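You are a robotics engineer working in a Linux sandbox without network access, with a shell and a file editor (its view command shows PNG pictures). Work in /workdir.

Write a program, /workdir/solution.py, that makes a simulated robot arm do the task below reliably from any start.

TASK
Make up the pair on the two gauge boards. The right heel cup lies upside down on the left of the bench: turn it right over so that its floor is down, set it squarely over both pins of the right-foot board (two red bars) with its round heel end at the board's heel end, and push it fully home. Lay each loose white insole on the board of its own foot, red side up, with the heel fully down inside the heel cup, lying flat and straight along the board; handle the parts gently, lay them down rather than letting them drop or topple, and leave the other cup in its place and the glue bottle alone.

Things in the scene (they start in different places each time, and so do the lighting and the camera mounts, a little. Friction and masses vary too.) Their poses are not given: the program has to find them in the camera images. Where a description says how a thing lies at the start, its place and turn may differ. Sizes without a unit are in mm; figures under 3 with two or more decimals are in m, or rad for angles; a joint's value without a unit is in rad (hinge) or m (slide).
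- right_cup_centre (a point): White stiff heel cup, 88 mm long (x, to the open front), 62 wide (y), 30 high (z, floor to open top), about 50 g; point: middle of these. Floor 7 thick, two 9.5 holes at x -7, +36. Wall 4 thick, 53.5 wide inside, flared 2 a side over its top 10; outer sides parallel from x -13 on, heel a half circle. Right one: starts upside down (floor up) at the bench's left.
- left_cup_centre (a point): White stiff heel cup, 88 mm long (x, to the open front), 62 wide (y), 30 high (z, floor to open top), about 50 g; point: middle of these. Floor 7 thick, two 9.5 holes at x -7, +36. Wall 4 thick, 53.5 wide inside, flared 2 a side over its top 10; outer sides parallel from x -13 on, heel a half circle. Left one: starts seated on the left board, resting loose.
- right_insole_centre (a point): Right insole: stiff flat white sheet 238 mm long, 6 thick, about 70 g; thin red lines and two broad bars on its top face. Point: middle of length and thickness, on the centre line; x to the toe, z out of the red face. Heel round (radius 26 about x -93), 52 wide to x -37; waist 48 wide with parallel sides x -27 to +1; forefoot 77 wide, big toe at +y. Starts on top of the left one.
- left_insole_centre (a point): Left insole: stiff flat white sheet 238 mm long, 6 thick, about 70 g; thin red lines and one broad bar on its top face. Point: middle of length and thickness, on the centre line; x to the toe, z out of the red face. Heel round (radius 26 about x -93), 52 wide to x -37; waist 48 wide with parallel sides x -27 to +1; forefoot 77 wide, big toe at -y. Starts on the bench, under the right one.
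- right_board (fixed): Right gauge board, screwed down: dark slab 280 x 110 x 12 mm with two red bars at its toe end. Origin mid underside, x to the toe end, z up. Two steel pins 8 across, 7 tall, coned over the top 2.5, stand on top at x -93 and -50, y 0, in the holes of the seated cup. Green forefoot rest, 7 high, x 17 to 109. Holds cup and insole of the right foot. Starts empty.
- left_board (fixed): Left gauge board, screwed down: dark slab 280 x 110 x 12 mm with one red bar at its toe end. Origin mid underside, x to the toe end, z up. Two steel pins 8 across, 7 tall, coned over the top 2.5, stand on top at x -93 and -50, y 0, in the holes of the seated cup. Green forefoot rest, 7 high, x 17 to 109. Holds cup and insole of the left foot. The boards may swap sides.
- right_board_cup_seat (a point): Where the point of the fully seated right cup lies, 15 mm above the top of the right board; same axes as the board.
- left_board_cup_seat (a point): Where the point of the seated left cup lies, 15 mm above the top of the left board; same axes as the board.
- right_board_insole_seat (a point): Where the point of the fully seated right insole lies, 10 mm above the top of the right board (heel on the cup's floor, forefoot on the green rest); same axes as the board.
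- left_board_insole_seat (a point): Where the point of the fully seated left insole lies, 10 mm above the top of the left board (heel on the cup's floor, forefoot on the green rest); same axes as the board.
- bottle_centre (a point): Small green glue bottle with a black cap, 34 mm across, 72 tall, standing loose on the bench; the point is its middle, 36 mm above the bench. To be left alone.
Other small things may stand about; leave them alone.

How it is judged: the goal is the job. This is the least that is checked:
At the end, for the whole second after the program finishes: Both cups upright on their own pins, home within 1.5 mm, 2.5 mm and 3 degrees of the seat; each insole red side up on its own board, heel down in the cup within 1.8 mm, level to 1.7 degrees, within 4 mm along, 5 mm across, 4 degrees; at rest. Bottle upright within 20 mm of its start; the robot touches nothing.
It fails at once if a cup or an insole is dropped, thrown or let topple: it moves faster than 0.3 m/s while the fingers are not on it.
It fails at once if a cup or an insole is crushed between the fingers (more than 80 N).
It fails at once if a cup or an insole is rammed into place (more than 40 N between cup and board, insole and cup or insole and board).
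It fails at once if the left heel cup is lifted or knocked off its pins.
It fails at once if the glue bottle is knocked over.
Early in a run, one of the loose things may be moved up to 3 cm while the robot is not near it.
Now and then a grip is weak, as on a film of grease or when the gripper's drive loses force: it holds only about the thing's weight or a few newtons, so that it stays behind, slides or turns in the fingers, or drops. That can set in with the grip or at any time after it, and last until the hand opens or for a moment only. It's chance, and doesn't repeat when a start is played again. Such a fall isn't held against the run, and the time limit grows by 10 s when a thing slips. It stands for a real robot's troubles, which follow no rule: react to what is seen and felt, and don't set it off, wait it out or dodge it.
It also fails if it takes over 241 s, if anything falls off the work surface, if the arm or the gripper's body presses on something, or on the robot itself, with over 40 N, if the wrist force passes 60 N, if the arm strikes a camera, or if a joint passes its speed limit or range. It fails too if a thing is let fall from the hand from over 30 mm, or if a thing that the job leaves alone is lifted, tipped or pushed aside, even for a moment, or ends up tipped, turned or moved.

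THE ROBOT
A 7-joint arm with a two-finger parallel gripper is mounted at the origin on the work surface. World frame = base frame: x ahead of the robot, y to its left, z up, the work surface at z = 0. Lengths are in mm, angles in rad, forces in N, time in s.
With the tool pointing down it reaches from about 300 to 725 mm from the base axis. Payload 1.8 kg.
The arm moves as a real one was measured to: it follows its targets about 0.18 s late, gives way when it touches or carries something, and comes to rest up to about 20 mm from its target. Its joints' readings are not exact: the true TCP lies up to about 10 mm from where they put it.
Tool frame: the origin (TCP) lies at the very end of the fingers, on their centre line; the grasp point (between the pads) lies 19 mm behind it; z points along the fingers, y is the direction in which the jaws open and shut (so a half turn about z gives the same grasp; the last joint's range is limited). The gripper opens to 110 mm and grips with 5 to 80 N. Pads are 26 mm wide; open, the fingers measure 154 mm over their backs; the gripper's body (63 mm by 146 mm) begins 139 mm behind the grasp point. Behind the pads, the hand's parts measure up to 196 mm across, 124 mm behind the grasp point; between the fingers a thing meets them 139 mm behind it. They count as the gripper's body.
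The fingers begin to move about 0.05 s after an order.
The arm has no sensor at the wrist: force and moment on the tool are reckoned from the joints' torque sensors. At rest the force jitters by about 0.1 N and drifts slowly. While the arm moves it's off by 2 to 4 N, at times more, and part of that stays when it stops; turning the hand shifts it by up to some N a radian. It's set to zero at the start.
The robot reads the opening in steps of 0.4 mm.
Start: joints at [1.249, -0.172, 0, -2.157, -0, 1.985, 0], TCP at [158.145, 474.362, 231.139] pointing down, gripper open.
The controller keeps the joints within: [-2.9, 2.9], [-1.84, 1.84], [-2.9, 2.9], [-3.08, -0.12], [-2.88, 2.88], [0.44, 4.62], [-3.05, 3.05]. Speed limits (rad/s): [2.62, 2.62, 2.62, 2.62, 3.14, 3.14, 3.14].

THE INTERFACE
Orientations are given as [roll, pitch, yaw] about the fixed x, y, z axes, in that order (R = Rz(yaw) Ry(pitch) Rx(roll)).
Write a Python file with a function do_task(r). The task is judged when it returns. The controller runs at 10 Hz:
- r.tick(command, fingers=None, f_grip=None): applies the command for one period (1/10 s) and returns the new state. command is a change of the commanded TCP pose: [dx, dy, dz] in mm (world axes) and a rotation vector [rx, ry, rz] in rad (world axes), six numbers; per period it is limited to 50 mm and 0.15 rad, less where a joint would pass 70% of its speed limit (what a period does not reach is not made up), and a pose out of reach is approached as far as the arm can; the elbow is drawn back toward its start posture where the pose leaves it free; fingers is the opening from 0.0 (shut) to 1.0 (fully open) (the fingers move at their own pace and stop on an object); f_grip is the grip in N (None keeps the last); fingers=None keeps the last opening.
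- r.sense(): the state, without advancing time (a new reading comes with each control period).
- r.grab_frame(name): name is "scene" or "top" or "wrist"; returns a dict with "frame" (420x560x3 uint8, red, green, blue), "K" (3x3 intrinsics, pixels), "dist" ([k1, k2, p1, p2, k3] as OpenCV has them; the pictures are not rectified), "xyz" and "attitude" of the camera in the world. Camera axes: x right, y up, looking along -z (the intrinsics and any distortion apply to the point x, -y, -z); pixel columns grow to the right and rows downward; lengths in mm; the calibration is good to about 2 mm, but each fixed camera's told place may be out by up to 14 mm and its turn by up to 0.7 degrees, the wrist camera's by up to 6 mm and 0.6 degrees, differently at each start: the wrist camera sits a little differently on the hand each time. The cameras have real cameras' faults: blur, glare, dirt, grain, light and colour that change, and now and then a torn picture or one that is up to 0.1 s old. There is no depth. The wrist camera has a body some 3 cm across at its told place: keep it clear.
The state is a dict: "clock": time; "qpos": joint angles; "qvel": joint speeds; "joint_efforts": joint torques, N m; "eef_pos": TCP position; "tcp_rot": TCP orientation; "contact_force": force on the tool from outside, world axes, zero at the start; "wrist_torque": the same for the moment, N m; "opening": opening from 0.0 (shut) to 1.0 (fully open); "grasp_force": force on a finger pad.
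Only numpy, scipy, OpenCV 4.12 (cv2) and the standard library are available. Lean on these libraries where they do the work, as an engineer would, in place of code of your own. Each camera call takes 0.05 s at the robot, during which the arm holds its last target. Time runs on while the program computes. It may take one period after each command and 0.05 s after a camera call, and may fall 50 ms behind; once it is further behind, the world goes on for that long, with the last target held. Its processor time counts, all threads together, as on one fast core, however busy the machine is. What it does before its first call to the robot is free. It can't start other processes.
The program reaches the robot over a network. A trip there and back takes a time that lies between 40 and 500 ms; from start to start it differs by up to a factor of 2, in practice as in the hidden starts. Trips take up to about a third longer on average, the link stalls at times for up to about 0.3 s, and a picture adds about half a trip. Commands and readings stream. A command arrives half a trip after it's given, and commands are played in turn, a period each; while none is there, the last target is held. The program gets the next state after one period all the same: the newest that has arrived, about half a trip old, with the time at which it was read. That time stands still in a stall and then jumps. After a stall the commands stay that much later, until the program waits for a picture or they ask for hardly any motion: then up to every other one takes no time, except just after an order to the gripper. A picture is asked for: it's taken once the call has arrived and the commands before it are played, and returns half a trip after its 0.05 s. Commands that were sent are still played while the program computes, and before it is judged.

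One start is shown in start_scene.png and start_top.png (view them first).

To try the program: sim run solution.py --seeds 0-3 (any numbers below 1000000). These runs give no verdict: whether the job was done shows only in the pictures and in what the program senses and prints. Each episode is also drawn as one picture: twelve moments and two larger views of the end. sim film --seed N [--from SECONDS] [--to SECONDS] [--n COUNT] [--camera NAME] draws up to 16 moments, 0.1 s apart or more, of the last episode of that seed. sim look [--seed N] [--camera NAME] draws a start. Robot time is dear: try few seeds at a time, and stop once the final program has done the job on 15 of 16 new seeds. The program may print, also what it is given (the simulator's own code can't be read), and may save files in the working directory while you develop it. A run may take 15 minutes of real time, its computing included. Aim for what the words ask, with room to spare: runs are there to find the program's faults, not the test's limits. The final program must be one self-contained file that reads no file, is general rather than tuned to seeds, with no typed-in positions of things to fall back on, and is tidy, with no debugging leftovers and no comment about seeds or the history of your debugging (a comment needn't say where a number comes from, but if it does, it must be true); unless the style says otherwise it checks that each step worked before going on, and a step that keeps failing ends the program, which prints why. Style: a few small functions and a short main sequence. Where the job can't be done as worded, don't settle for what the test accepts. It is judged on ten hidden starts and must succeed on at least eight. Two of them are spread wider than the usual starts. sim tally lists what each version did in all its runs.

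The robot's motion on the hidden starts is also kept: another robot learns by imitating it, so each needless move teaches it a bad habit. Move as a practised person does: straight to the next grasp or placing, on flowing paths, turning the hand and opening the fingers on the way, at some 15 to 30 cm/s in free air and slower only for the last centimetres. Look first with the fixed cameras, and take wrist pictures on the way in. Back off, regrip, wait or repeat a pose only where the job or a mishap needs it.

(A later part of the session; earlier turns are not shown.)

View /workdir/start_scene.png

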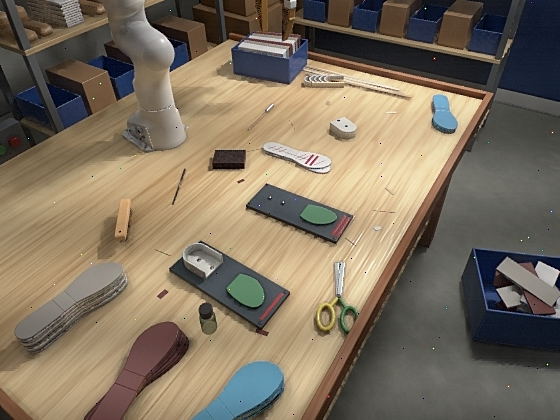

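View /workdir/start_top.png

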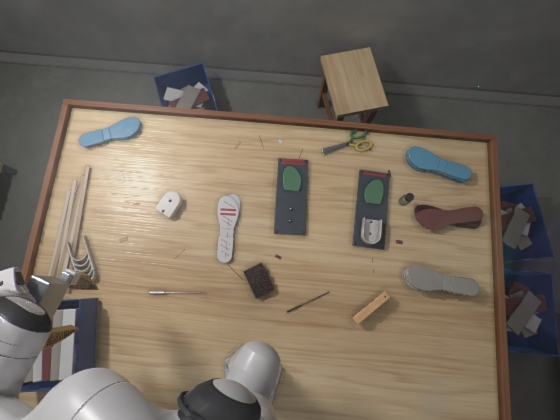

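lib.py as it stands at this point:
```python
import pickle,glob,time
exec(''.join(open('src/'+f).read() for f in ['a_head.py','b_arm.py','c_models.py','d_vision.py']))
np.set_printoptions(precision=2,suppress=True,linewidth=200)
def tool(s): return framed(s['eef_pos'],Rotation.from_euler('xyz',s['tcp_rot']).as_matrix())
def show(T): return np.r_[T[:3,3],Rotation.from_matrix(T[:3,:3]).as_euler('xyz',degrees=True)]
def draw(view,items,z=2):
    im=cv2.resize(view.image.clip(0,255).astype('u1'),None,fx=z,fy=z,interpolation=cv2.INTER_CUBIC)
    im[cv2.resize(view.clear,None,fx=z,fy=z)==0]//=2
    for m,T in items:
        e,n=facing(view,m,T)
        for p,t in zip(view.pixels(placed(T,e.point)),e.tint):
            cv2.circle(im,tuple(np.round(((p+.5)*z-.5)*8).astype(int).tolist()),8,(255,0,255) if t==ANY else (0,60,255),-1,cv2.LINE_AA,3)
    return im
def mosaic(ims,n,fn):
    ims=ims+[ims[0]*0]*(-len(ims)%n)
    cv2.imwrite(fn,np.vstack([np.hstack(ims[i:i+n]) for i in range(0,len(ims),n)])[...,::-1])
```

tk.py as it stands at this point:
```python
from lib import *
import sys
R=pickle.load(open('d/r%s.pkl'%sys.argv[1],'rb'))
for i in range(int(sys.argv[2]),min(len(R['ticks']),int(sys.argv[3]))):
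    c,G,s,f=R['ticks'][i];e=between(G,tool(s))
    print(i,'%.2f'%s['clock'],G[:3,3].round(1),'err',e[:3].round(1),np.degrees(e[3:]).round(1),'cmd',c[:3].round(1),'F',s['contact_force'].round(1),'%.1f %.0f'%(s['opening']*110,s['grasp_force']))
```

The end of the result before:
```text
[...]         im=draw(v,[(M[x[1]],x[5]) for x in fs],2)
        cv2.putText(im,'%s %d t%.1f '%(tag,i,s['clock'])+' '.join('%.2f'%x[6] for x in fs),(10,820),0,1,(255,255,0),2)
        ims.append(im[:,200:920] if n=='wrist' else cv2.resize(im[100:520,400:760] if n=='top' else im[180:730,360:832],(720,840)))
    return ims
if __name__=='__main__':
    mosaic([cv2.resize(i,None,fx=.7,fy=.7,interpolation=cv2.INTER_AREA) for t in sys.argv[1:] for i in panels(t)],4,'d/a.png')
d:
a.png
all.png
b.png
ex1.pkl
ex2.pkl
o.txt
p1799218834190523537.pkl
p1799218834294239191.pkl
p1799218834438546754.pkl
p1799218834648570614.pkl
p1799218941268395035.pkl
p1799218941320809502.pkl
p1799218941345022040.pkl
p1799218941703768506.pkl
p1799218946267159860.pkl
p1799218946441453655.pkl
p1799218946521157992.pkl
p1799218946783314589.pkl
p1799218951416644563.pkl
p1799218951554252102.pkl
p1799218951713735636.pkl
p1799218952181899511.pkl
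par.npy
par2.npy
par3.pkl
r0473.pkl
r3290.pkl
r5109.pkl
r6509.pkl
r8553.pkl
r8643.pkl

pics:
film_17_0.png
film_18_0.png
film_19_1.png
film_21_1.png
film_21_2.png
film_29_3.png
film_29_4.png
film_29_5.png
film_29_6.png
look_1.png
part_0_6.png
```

```bash
cd /workdir && python3 - <<'E'
from lib import *
R=pickle.load(open('d/r8553.pkl','rb'))
F=np.array([t[2]['contact_force'] for t in R['ticks']]);i=np.argmax(norm(F,axis=1));print(i)
import os;os.system('python3 tk.py 8553 %d %d'%(i-28,i+22))
for k in range(i-4,i+5): print(k,R['ticks'][k][2]['wrist_torque'].round(2),R['ticks'][k][2]['joint_efforts'].round(1),R['ticks'][k][2]['qpos'].round(2))
E
sim film --seed 4 --from 25.6 --to 27.4 --n 8 --camera wrist; sim --help
```

View /workdir/pics/part_0_6.png

```text
210 23.99 [ 454.2 -224.8   50. ] err [-1.7  3.9  7.2] [ 0.3 -0.1 -0.1] cmd [ 1.3 -1.6 -2.8] F [-0.5  4.1 -0.6] 59.6 35
211 24.10 [ 455.2 -226.6   47.2] err [-1.9  3.2  6.2] [ 0.3 -0.2 -0. ] cmd [ 0.  -0.5 -0.9] F [ 0.3  2.9 -1. ] 59.6 35
212 24.19 [ 455.7 -227.4   46. ] err [-1.2  2.2  4.3] [ 0.3 -0.3  0. ] cmd [-6.3 -7.6 -4.4] F [ 0.5  3.1 -0.5] 59.6 35
213 24.27 [ 455.7 -227.5   45.9] err [-0.2  1.9  2.3] [ 0.4 -0.4  0.1] cmd [-2.1  2.2 -3.4] F [ 1.1  3.  -0.7] 59.6 35
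214 24.40 [ 455.7 -227.5   45.9] err [-0.   2.   0.4] [ 0.5 -0.3  0.1] cmd [0.2 1.9 0.3] F [ 0.6  4.1 -1.1] 59.6 35
215 24.49 [ 455.7 -227.5   45.9] err [-0.4  1.5 -0.1] [ 0.3 -0.2  0.1] cmd [ 1.  -1.3  1.3] F [ 0.7  3.9 -1.9] 59.6 35
216 24.60 [ 455.7 -227.5   45.9] err [-1.3 -0.5 -0.5] [-0.   0.   0.1] cmd [ 0.3 -1.6  0.9] F [ 0.8  4.1 -1.3] 59.6 35
217 24.69 [ 455.7 -227.5   45.9] err [-1.9 -2.2 -0.7] [-0.3  0.2  0.1] cmd [5.6 7.1 4.5] F [ 1.5  4.5 -0.7] 59.6 35
218 24.80 [ 455.7 -227.5   45.9] err [-2.4 -3.1 -1. ] [-0.5  0.4  0.1] cmd [-0.1  0.1 -0.1] F [ 1.4  4.1 -1.3] 59.6 35
219 24.88 [ 455.7 -227.5   45.9] err [-2.2 -2.9 -1. ] [-0.5  0.4  0.1] cmd [0.2 0.4 0.1] F [ 0.9  3.9 -1.7] 59.6 35
220 24.98 [ 455.7 -227.5   45.9] err [-0.7 -1.4 -0.2] [-0.5  0.2  0.4] cmd [ 0.2  0.5 -0. ] F [ 0.2  3.6 -1.5] 59.6 35
221 25.10 [ 455.7 -227.5   45.9] err [1.2 0.6 0.9] [-0.3 -0.1  0.8] cmd [-3.8 -5.1 -3.1] F [ 0.8  3.1 -1.7] 59.6 35
222 25.18 [ 455.7 -227.5   45.9] err [2.1 1.5 1.5] [-0.2 -0.3  0.9] cmd [-2.1 -2.3 -1.7] F [ 1.3  3.7 -2. ] 59.6 35
223 25.30 [ 455.7 -227.5   45.9] err [2.2 1.7 1.6] [ 0.1 -0.3  0.6] cmd [-0.4  0.4 -0.1] F [ 0.3  3.3 -2.1] 59.6 35
224 25.39 [ 455.7 -227.5   45.9] err [1.8 1.2 1.4] [ 0.2 -0.3  0.1] cmd [-1.6 -1.3 -0.7] F [ 0.3  3.  -1.7] 59.6 35
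225 25.50 [ 455.7 -227.5   45.9] err [ 0.7 -0.1  0.6] [ 0.2 -0.1 -0.4] cmd [6.3 6.4 2.3] F [ 1.   2.9 -2. ] 59.6 35
226 25.60 [ 455.7 -227.5   44.4] err [-0.3 -1.3  1.5] [-0.1  0.2 -0.4] cmd [ 1.4 -0.  -0.6] F [ 0.8  3.5 -1.6] 59.6 35
227 25.69 [ 455.7 -227.5   42.9] err [-0.3 -1.3  2.6] [-0.3  0.2 -0. ] cmd [ 0.2  0.2 -1.6] F [ 2.1  4.2 -1. ] 59.6 35
228 25.79 [ 455.7 -227.5   41.4] err [-0.4 -1.2  2.8] [-0.3  0.2  0.3] cmd [ 0.1  0.1 -1.6] F [ 1.6  3.7 -0.9] 59.6 35
229 25.90 [ 455.7 -227.5   39.9] err [-0.  -1.1  3. ] [-0.1  0.   0.3] cmd [ 0.1  0.1 -1.7] F [1.4 3.4 0. ] 59.6 35
230 25.98 [ 455.7 -227.5   38.4] err [ 0.4 -0.7  3.5] [ 0.1 -0.1  0.3] cmd [ 0.   0.1 -1.7] F [ 1.2  4.2 -0.4] 59.6 35
231 26.08 [ 455.7 -227.5   36.9] err [ 0.8 -0.1  3.6] [ 0.3 -0.3  0.2] cmd [-0.  -0.  -1.7] F [ 1.4  4.3 -0.4] 59.6 35
232 26.20 [ 455.7 -227.5   35.4] err [1.1 0.5 3.4] [ 0.4 -0.3  0.2] cmd [-0.1 -0.1 -1.6] F [ 1.5  3.6 -0.8] 59.6 35
233 26.30 [ 455.7 -227.5   33.9] err [0.7 0.  3.3] [ 0.4 -0.3  0.1] cmd [-0.1 -0.2 -1.7] F [ 1.2  3.9 -2.1] 59.6 35
234 26.40 [ 455.7 -227.5   32.4] err [0.3 0.2 2.9] [ 0.4 -0.3  0. ] cmd [-0.1 -0.1 -1.6] F [ 0.2  3.5 -2. ] 59.6 35
235 26.49 [ 455.7 -227.5   30.9] err [0.3 0.5 3. ] [ 0.4 -0.2  0. ] cmd [ 0.  -0.1 -1.7] F [-0.2  3.7 -1.6] 59.6 35
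236 26.60 [ 455.7 -227.5   29.4] err [0.8 0.2 3.6] [ 0.2 -0.3  0. ] cmd [-0.  -0.2 -1.7] F [-14.    8.9  18.3] 59.6 35
237 26.70 [ 455.7 -227.5   33. ] err [ 1.1  0.2 -0.2] [-0.  -0.4  0. ] cmd [-9.3  6.7 -1.7] F [-19.   11.1  25.4] 59.6 35
238 26.80 [ 455.7 -227.5   32.7] err [ 1.3  0.1 -0.3] [-0.2 -0.5 -0. ] cmd [-5.7  3.5 -5.4] F [-24.2  13.5  34.4] 59.6 35
239 26.90 [ 455.7 -227.5   32.5] err [1.3 0.3 0. ] [-0.3 -0.6 -0. ] cmd [-5.1  2.9 -4.9] F [-12.8   7.9  19.2] 59.6 35
240 26.98 [ 455.7 -227.5   32.5] err [1.1 0.3 0. ] [-0.3 -0.6 -0. ] cmd [-0.1  0.2 -0.1] F [-5.2  5.7 10.2] 59.6 35
241 27.10 [ 455.7 -227.5   32.6] err [ 1.   0.4 -0.1] [-0.3 -0.5 -0. ] cmd [-0.1  0.1 -0.1] F [-3.7  4.9 11.3] 59.6 35
242 27.18 [ 455.7 -227.5   32.5] err [ 1.   0.4 -0. ] [-0.3 -0.5 -0. ] cmd [-0.   0.1 -0.2] F [-3.6  4.8 11.5] 59.6 35
243 27.30 [ 455.7 -227.5   32.5] err [ 1.   0.4 -0. ] [-0.3 -0.5 -0. ] cmd [-0.   0.1 -0.1] F [-3.6  4.6 11.6] 59.6 35
244 27.40 [ 455.7 -227.5   32.5] err [ 1.   0.4 -0. ] [-0.3 -0.5 -0. ] cmd [-0.  0. -0.] F [-3.6  4.6 11.6] 59.6 35
245 27.50 [ 456.7 -227.    32.5] err [-0.  0. -0.] [0. 0. 0.] cmd [17.  -8.2 14. ] F [-3.6  4.5 11.8] 59.6 35
246 27.59 [ 456.7 -227.    32.5] err [-0.  0. -0.] [0. 0. 0.] cmd [ 0.1 -0.2  0.2] F [-3.5  4.4 11.9] 59.6 35
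247 27.70 [ 456.7 -227.    32.5] err [ 0.2 -0.   0.1] [-0. -0.  0.] cmd [ 0.  -0.1  0.1] F [-7.6  5.  12. ] 59.6 35
248 27.78 [ 456.7 -227.    32.5] err [ 0.2 -0.   0.1] [-0. -0.  0.] cmd [ 0.  -0.1  0.1] F [-12.9   6.4  18.3] 60.3 13
249 27.90 [ 456.7 -227.    32.5] err [0.6 0.5 0.3] [-0.  -0.1  0.2] cmd [ 0. -0.  0.] F [-0.2  4.1 -0.3] 77.4 0
250 28.23 [ 456.7 -227.    32.5] err [1.4 1.5 0.5] [ 0.1 -0.2  0.3] cmd [-8.1 -6.6 -1.2] F [-0.3  2.9 -1.1] 79.5 0
251 28.32 [ 456.7 -227.    33.6] err [ 1.4  1.6 -0.6] [ 0.1 -0.2  0.3] cmd [ 0.5 -0.3  8. ] F [-0.1  2.8 -1.2] 79.9 0
252 28.42 [ 456.7 -227.    39.6] err [ 1.4  1.4 -6.5] [ 0.  -0.2  0.3] cmd [ 0.2 -0.1 10. ] F [ 0.1  2.9 -1.5] 79.9 0
253 28.52 [ 456.7 -227.    49.1] err [  2.8   0.5 -11.5] [-0.  -0.4  0.1] cmd [-1.1  1.4  6.9] F [ 0.5  2.7 -1.1] 79.9 0
254 28.62 [ 456.7 -227.    57.9] err [  5.3   0.  -11.8] [-0.  -0.7 -0.2] cmd [0.8 1.5 9.1] F [-0.2  3.4 -2.4] 79.9 0
255 28.73 [ 456.8 -226.4   66.5] err [ 7.2 -0.5 -8.7] [ 0.  -0.9 -0.3] cmd [ 3.4 10.6 16.2] F [ 1.2  3.5 -1.8] 79.9 0
256 28.82 [ 457.  -224.9   74.9] err [ 6.8 -2.1 -8.6] [-0.  -0.9 -0.4] cmd [-0.2  6.9  7.7] F [ 0.6  2.4 -1.4] 79.9 0
257 28.93 [ 457.5 -220.7   82. ] err [ 5.  -4.7 -7.9] [ 0.1 -0.9 -0.6] cmd [-1.1 10.8 -0.8] F [ 0.5  3.1 -1. ] 79.9 0
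258 29.03 [ 458.6 -212.7   84.4] err [ 2.4 -8.2 -3. ] [ 0.5 -1.1 -0.9] cmd [ 1.2  5.8 -7.8] F [ 1.3  3.8 -1.7] 79.9 0
259 29.12 [ 460.2 -200.6   84.1] err [  0.  -14.7   2.7] [ 0.8 -1.5 -1.4] cmd [ 3.7 16.6  1.2] F [ 1.   3.7 -1.2] 79.9 0
238
234 [0.72 1.24 0.12] [-0.4  5.3  6.7 18.1 -2.   5.4 -0.2] [ 1.02 -0.33 -1.57 -2.83  0.38  3.3  -0.93]
235 [0.68 1.27 0.1 ] [-0.3  5.6  6.8 18.  -2.   5.3 -0.2] [ 1.04 -0.33 -1.59 -2.83  0.38  3.31 -0.93]
236 [2.01 2.21 0.86] [ 0.   5.9  5.9 17.4 -1.9  4.9 -0.1] [ 1.05 -0.33 -1.6  -2.83  0.38  3.32 -0.93]
237 [2.73 2.44 1.04] [ 0.6  6.   5.1 17.8 -2.   4.9 -0.1] [ 1.06 -0.33 -1.61 -2.83  0.38  3.32 -0.93]
238 [3.39 2.52 1.4 ] [ 0.6  6.3  4.4 17.8 -1.9  4.7 -0.2] [ 1.07 -0.33 -1.62 -2.83  0.38  3.33 -0.93]
239 [2.01 1.73 0.57] [-1.5  6.9  7.2 16.1 -1.8  3.5 -0.1] [ 1.07 -0.33 -1.62 -2.83  0.38  3.34 -0.93]
240 [1.28 0.89 0.31] [-1.4  6.8  7.  15.2 -1.7  3.  -0.1] [ 1.07 -0.33 -1.61 -2.83  0.38  3.34 -0.93]
241 [1.04 0.29 0.16] [-1.2  6.9  5.9 13.8 -1.5  2.3 -0.1] [ 1.07 -0.33 -1.61 -2.83  0.38  3.34 -0.93]
242 [0.99 0.25 0.16] [-1.2  6.9  5.9 13.8 -1.6  2.2 -0.1] [ 1.07 -0.33 -1.61 -2.83  0.38  3.34 -0.93]
picture: /workdir/pics/part_1_4.png
usage: sim [-h] {run,look,film,tally} ...

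positional arguments:
  {run,look,film,tally}

options:
  -h, --help            show this help message and exit
```

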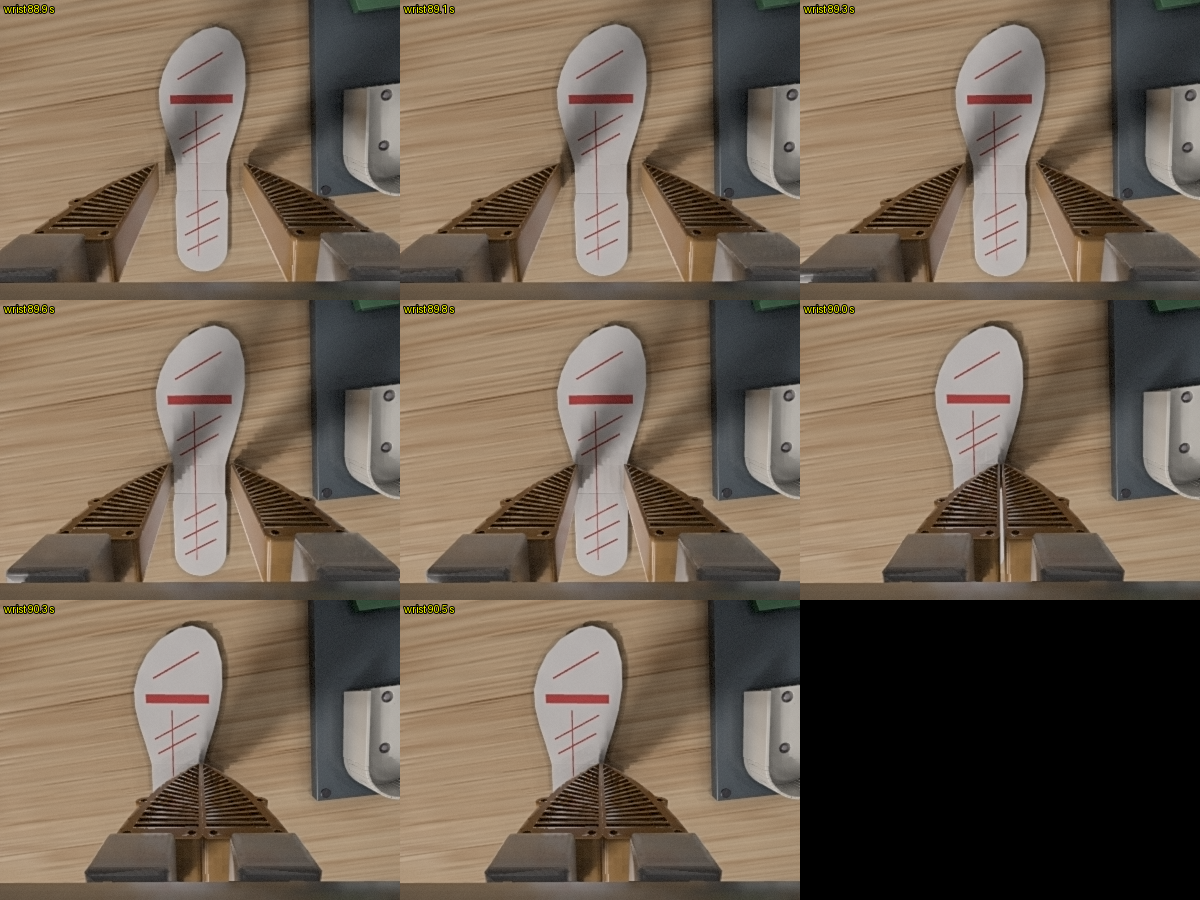

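```bash
cd /workdir && python3 - <<'E'
from lib import *
R=pickle.load(open('d/r8553.pkl','rb'))
s0=R['ticks'][235][2]
for k in (236,237,238,239,243,248):
    s=R['ticks'][k][2];T,J=kinematics(s['qpos'])
    w=np.r_[s['contact_force']-s0['contact_force'],s['wrist_torque']-s0['wrist_torque']]
    print(k,w,'JT',J.T@w,'eff',s['joint_efforts']-s0['joint_efforts'],s['qvel'])
print(np.linalg.svd(J)[1],np.linalg.svd(J)[0][:,-1])
q=s['qpos'];T=np.eye(4)
for link,a in zip(LINK_POSES,q):
    T=T@link@pose(yaw=np.degrees(a));print(T[:3,3])
for tag in '6509 5109 3290 8553 8643 0473'.split():
    R=pickle.load(open('d/r%s.pkl'%tag,'rb'))
    F=np.array([t[2]['contact_force'] for t in R['ticks']]);Q=np.array([t[2]['qpos'] for t in R['ticks']])
    i=np.argmax(norm(F,axis=1));print(tag,i,F[i],Q[i],'minq4',Q[:,3].min(),'maxq6',Q[:,5].max())
E
sim film --seed 4 --from 26.3 --to 27.0 --n 4 --camera scene
```

```text
236 [-13.82   5.24  19.97   1.33   0.94   0.75] JT [ 0.   -0.57  1.4  -2.22 -0.12 -1.25 -0.02] eff [ 0.36  0.27 -0.83 -0.63  0.15 -0.34  0.07] [ 0.11 -0.   -0.08 -0.   -0.    0.06  0.  ]
237 [-18.78   7.43  27.     2.05   1.16   0.94] JT [ 0.06 -1.07  1.92 -3.21 -0.02 -1.86  0.17] eff [ 0.9   0.41 -1.65 -0.27  0.08 -0.36  0.02] [ 0.08 -0.01 -0.06 -0.02 -0.    0.08 -0.  ]
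238 [-23.99   9.79  35.99   2.71   1.25   1.3 ] JT [ 0.32 -1.61  2.98 -3.55 -0.23 -2.11  0.19] eff [ 0.94  0.72 -2.36 -0.25  0.15 -0.54 -0.  ] [ 0.09 -0.02 -0.08 -0.03 -0.    0.11 -0.  ]
239 [-12.67   4.25  20.78   1.33   0.46   0.46] JT [-0.47 -0.65  1.38 -0.49 -0.02 -0.24  0.25] eff [-1.19  1.29  0.44 -1.94  0.29 -1.79  0.11] [-0.05  0.    0.04 -0.01  0.   -0.01  0.  ]
243 [-3.45  0.93 13.21  0.26 -1.06  0.03] JT [-0.33 -0.75  1.81  4.01 -0.55  2.14  0.16] eff [-0.99  1.28 -0.81 -4.32  0.46 -3.16  0.1 ] [-0.  0.  0.  0.  0. -0. -0.]
248 [-12.72   2.74  19.89   0.67   0.64   0.33] JT [-1.3   0.43  0.57  0.02  0.03  0.48  0.02] eff [-0.3   0.68  0.14 -1.28 -0.14 -0.97  0.07] [-0.01  0.    0.   -0.01 -0.01  0.02  0.  ]
[2.05 1.64 1.14 0.25 0.22 0.05] [-0.49  0.1   0.86  0.06  0.06  0.03]
[  0.   0. 333.]
[  0.   0. 333.]
[-49.57 -90.56 631.66]
[  21.08 -133.15  630.47]
[ 241.65 -136.21  305.51]
[ 241.65 -136.21  305.51]
[ 280.75 -210.23  332.62]
6509 435 [-8.59 -1.23 27.38] [ 0.29  0.42  0.06 -2.   -0.04  2.43  0.05] minq4 -2.926149579802623 maxq6 3.24035372523055
5109 251 [-3.36 -0.99 14.25] [-0.22  0.07 -0.12 -2.57  1.67  3.01 -1.87] minq4 -2.7253888688173293 maxq6 3.0338792269309036
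3290 252 [-1.97 -3.43 10.47] [-0.24  0.01  0.17 -2.72 -0.18  3.07  0.22] minq4 -2.8654139551213325 maxq6 3.3427129344356676
8553 238 [-24.17  13.48  34.37] [ 1.07 -0.33 -1.62 -2.83  0.38  3.33 -0.93] minq4 -2.8650399072151496 maxq6 3.3378563796944936
8643 235 [-5.75  0.13  7.73] [ 0.16  0.16 -0.3  -2.68 -0.22  3.35  0.22] minq4 -2.696245901527857 maxq6 3.350629477298998
0473 259 [-2.46 -2.27 15.15] [-0.14 -0.04 -0.27 -2.7   1.74  2.96 -2.04] minq4 -2.8315633567434237 maxq6 3.100132810037288
picture: /workdir/pics/part_2_4.png
```

```bash
cd /workdir && python3 - <<'E'
from lib import *
for tag in '6509 5109 3290 8553 8643 0473'.split():
    R=pickle.load(open('d/r%s.pkl'%tag,'rb'))
    Q=np.array([t[2]['qpos'] for t in R['ticks']])
    S=np.array([np.linalg.svd(kinematics(q)[1])[1][-1] for q in Q])
    print(tag,(S[:300:12]*100).round().astype(int))
    b=[x for x in R['fits'] if x[0]=='pinpoint' and 'right board' in x[1]][0]
    k=R['shots'][b[2]][3];print('  board',show(b[5]),'hand',show(tool(R['ticks'][k+25][2])),Q[k+25],S[k+25])
E
cat t3.py; ls *.py
```

View /workdir/pics/part_2_4.png

```text
6509 [20 20 20 20 20 19 19 18 17 17 17 18 16 15 15 15 19 10  6  3  1  1 11 17 18]
  board [567.75  -1.25   4.02   0.87  -0.92  -2.15] hand [ 489.5     2.06   25.11 -179.9   -22.83   -1.27] [-0.43 -0.03  0.41 -2.85 -0.11  3.22  0.12] 0.0077412210159656355
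5109 [20 19 14 11  9  9 10 17 16 16 15 17 17 16 16 16 18  7  6  6  6  6  6 11 16]
  board [ 564.04 -231.      3.41    0.05   -0.25   -7.56] hand [ 483.38 -221.21   30.75 -179.28  -30.14   -7.53] [-0.2   0.07 -0.15 -2.57  1.67  3.01 -1.85] 0.06477352780328219
3290 [20 20 19 19 19 19 19 18 17 17 17 18 17 16 16 16 20  3  2  6  6  6 13 17 18]
  board [602.09 -30.25   6.69  -0.2   -0.81  -5.72] hand [ 514.92  -21.67   43.08 -179.91  -19.71   -5.9 ] [-0.35 -0.03  0.3  -2.72 -0.09  3.03  0.15] 0.06347050449668347
8553 [20 18 12  7  7  7 17 16 16 15 18 17 16 16 16 19 11  4  5  5  5  5  8 20 19]
  board [ 538.18 -235.36    5.36   -0.14   -0.4    -5.46] hand [ 456.52 -227.59   40.53 -179.71  -30.18   -4.9 ] [ 0.97 -0.32 -1.51 -2.83  0.38  3.28 -0.93] 0.04978636098020885
8643 [20 19 16 16 15 15 18 18 17 17 18 17 17 16 16 18  2  2  3  4  6  5 13 21 21]
  board [650.33 -65.92   5.26   0.09  -0.67  -7.2 ] hand [569.26 -55.54  39.84 179.52 -29.44  -6.17] [ 0.2   0.13 -0.36 -2.68 -0.3   3.32  0.28] 0.04365891212792637
0473 [20 20 18 16 16 15 16 18 17 17 17 17 18 17 16 16 16 21  4  3  6  7  7  6 15]
  board [ 521.69 -216.09    2.      0.06   -1.2    -3.89] hand [ 437.6  -210.39   38.03 -179.14  -31.15   -3.62] [ 0.   -0.07 -0.41 -2.71  1.66  2.98 -1.97] 0.06478929327604646
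from lib import *
S=[pickle.load(open(f,'rb')) for f in sorted(glob.glob('d/p1*.pkl'))]
import sys
cam=sys.argv[1];ims=[]
B=grid(800,7);B=B[(B[:,0]>280)&(abs(norm(B,axis=1)-570)<210)];print(len(B))
for o in S:
    v=View(o[cam][0]);t=time.time();it=[];r=[]
    for m,rest in ((BOARDS['left'],pose()),(BOARDS['right'],pose()),(INSOLES['right'],pose(z=9)),(CUP,pose(z=15,pitch=180))):
        T,q=spot(v,m,[rest],B);it.append((m,T));r.append('%s %.2f'%(show(T)[[0,1,2,5]].round(),q))
        v.hide(placed(T,m.edges.point),1)
    print(*r,round(time.time()-t,2))
dev.py
ex1.py
ex2.py
g1.py
g2.py
id.py
id2.py
id3.py
id4.py
id5.py
id6.py
k2.py
kin.py
lib.py
opt.py
plant.py
plot.py
probe.py
rf.py
rv.py
solution.py
t1.py
t2.py
t3.py
t4.py
t5.py
t6.py
t7.py
t8.py
tk.py
v.py
v2.py
v3.py
```

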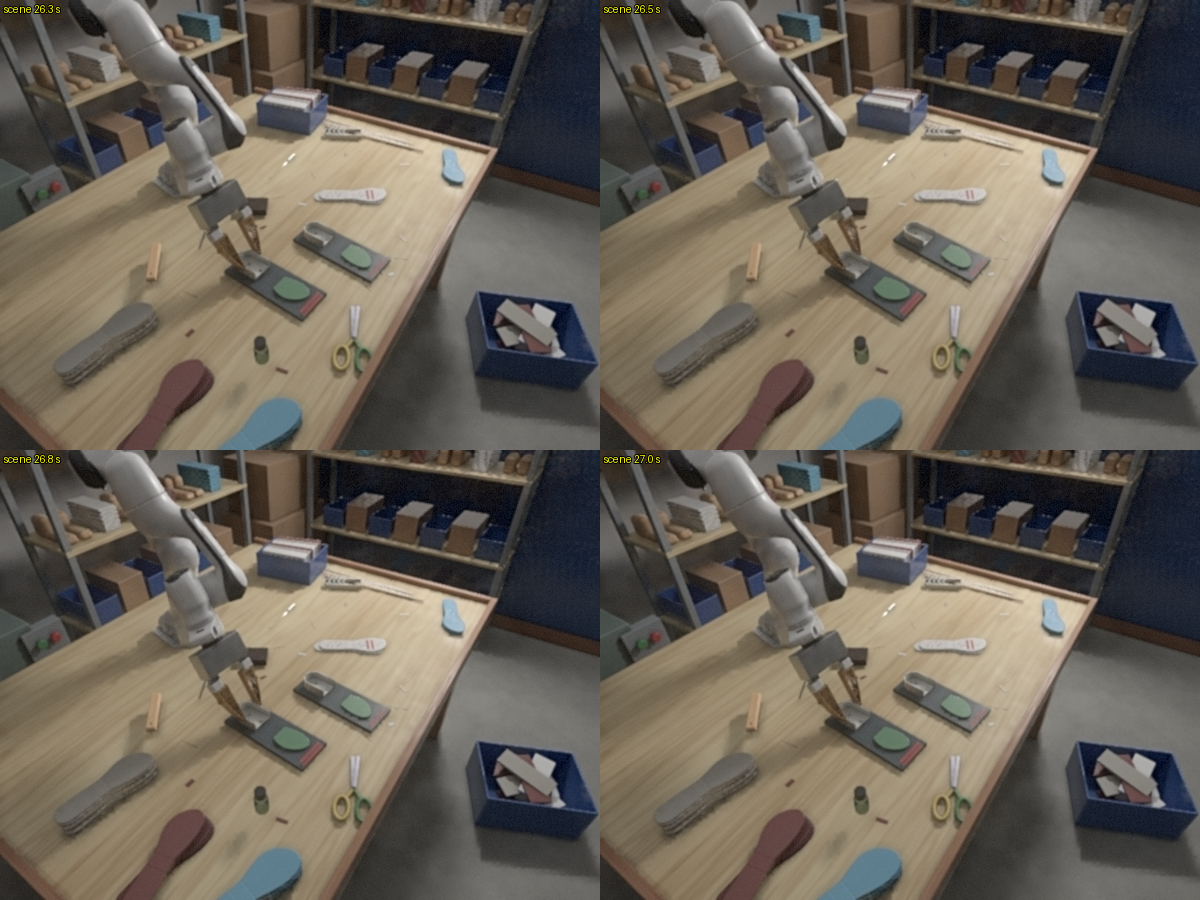

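```bash
cd /workdir && cat > t9.py <<'E'
from lib import *
import os
note=lambda *a:0
exec(open('src/e_task.py').read())
if not os.path.exists('d/starts.pkl'):
    out=[]
    for f in sorted(glob.glob('d/p1*.pkl')):
        o=pickle.load(open(f,'rb'))
        class E:
            def look(s,c): return View(o[c][0])
        out.append(survey(E()))
    pickle.dump(out,open('d/starts.pkl','wb'))
ST=pickle.load(open('d/starts.pkl','rb'))
R=pickle.load(open('d/r8553.pkl','rb'));f0=R['shots'][0]
print('cam in hand',show(inv(tool(f0[2]))@View(f0[1]).told))
qh=np.array(f0[2]['qpos'])
def go(q,*ps,n=20):
    here=kinematics(q)[0]
    for p in ps:
        leg=leg_between(here,p)
        for u in np.linspace(0,1,n): q=joints_toward(q,shifted(here,leg*u),qh)
        here=p
    return q
if __name__=='__main__':
  for boards,ins,cup in ST:
    stand=free_spot(cup,boards,ins);seat=boards['right']@CUP_SEAT;r=[]
    for lean in (30,20,15,10,5,0):
        g=cup_grip(lean);q=go(qh,stand@ON_END@cup_grip(135),stand@ON_END@g,stand@ON_END@g);q6=q.copy()
        q=go(q,raised(seat@g,40),seat@g,seat@g,n=25);J=kinematics(q)[1]
        r.append('%4.2f %4.1f q4 %.2f'%(np.linalg.svd(J)[1][-1],norm(np.linalg.pinv(J)[:,2]),q[3]))
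    print(show(seat)[[0,1,5]].round(),' | '.join(r))
E
python3 t9.py
```

```text
cam in hand [  74.61    1.3  -220.41  -12.95   -0.05   90.01]
[461.  19.  -1.] 0.08  6.9 q4 -3.00 | 0.04 14.6 q4 -2.87 | 0.11  5.2 q4 -2.79 | 0.17  4.4 q4 -2.70 | 0.22  4.0 q4 -2.60 | 0.22  3.6 q4 -2.50
[ 488. -214.   -6.] 0.06 12.5 q4 -2.54 | 0.08  9.6 q4 -2.60 | 0.13  5.0 q4 -2.55 | 0.19  3.7 q4 -2.47 | 0.21  3.3 q4 -2.38 | 0.21  3.1 q4 -2.28
[ 407. -279.    3.] 0.10  9.1 q4 -2.65 | 0.10  8.4 q4 -2.64 | 0.13  6.0 q4 -2.61 | 0.19  4.3 q4 -2.56 | 0.22  3.6 q4 -2.49 | 0.21  3.4 q4 -2.40
[509. -33.  -4.] 0.07  5.5 q4 -2.86 | 0.05  5.3 q4 -2.73 | 0.12  4.2 q4 -2.64 | 0.18  3.8 q4 -2.55 | 0.22  3.5 q4 -2.45 | 0.21  3.3 q4 -2.35
[554. -59.  -7.] 0.07  4.8 q4 -2.71 | 0.09  3.9 q4 -2.57 | 0.15  3.6 q4 -2.48 | 0.21  3.4 q4 -2.38 | 0.21  3.1 q4 -2.28 | 0.20  2.9 q4 -2.16
[ 434. -218.   -5.] 0.05 17.3 q4 -2.86 | 0.07 12.7 q4 -2.71 | 0.12  6.5 q4 -2.67 | 0.18  4.3 q4 -2.60 | 0.22  3.7 q4 -2.51 | 0.22  3.4 q4 -2.41
[ 428. -209.   -2.] 0.07 12.4 q4 -2.70 | 0.07 13.2 q4 -2.73 | 0.11  7.4 q4 -2.70 | 0.17  4.6 q4 -2.64 | 0.22  3.8 q4 -2.55 | 0.22  3.5 q4 -2.46
[507. -31.   5.] 0.05 15.4 q4 -2.54 | 0.05 12.4 q4 -2.71 | 0.12  4.7 q4 -2.65 | 0.18  3.9 q4 -2.56 | 0.22  3.5 q4 -2.46 | 0.21  3.3 q4 -2.36
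[ 383. -309.    4.] 0.11  8.0 q4 -2.63 | 0.12  7.3 q4 -2.62 | 0.15  5.6 q4 -2.59 | 0.19  4.2 q4 -2.54 | 0.22  3.6 q4 -2.48 | 0.21  3.4 q4 -2.40
[ 426. -258.   -2.] 0.08 10.7 q4 -2.65 | 0.08 10.0 q4 -2.66 | 0.12  6.4 q4 -2.62 | 0.18  4.3 q4 -2.56 | 0.22  3.6 q4 -2.48 | 0.21  3.3 q4 -2.39
[471. -63.   6.] 0.04 23.4 q4 -2.93 | 0.05 17.9 q4 -2.78 | 0.11  6.4 q4 -2.73 | 0.17  4.3 q4 -2.65 | 0.22  3.8 q4 -2.56 | 0.22  3.5 q4 -2.46
[ 399. -370.   -5.] 0.11  7.4 q4 -2.50 | 0.13  5.9 q4 -2.48 | 0.17  4.4 q4 -2.45 | 0.21  3.6 q4 -2.39 | 0.21  3.2 q4 -2.31 | 0.20  3.0 q4 -2.23
[527. -33.   4.] 0.05 15.8 q4 -2.49 | 0.07  8.1 q4 -2.66 | 0.13  4.2 q4 -2.58 | 0.19  3.6 q4 -2.49 | 0.21  3.4 q4 -2.39 | 0.21  3.1 q4 -2.28
[440. -97.  -6.] 0.07  7.3 q4 -3.02 | 0.04 17.7 q4 -2.89 | 0.11  5.7 q4 -2.82 | 0.18  4.5 q4 -2.73 | 0.22  4.0 q4 -2.63 | 0.22  3.7 q4 -2.53
[490.   8.  -7.] 0.04 22.1 q4 -2.89 | 0.04 17.0 q4 -2.76 | 0.11  5.4 q4 -2.70 | 0.17  4.1 q4 -2.61 | 0.22  3.7 q4 -2.52 | 0.22  3.4 q4 -2.42
[ 489. -323.   -2.] 0.10  7.6 q4 -2.41 | 0.14  4.8 q4 -2.38 | 0.18  3.6 q4 -2.33 | 0.20  3.2 q4 -2.25 | 0.20  2.9 q4 -2.16 | 0.19  2.8 q4 -2.06
```

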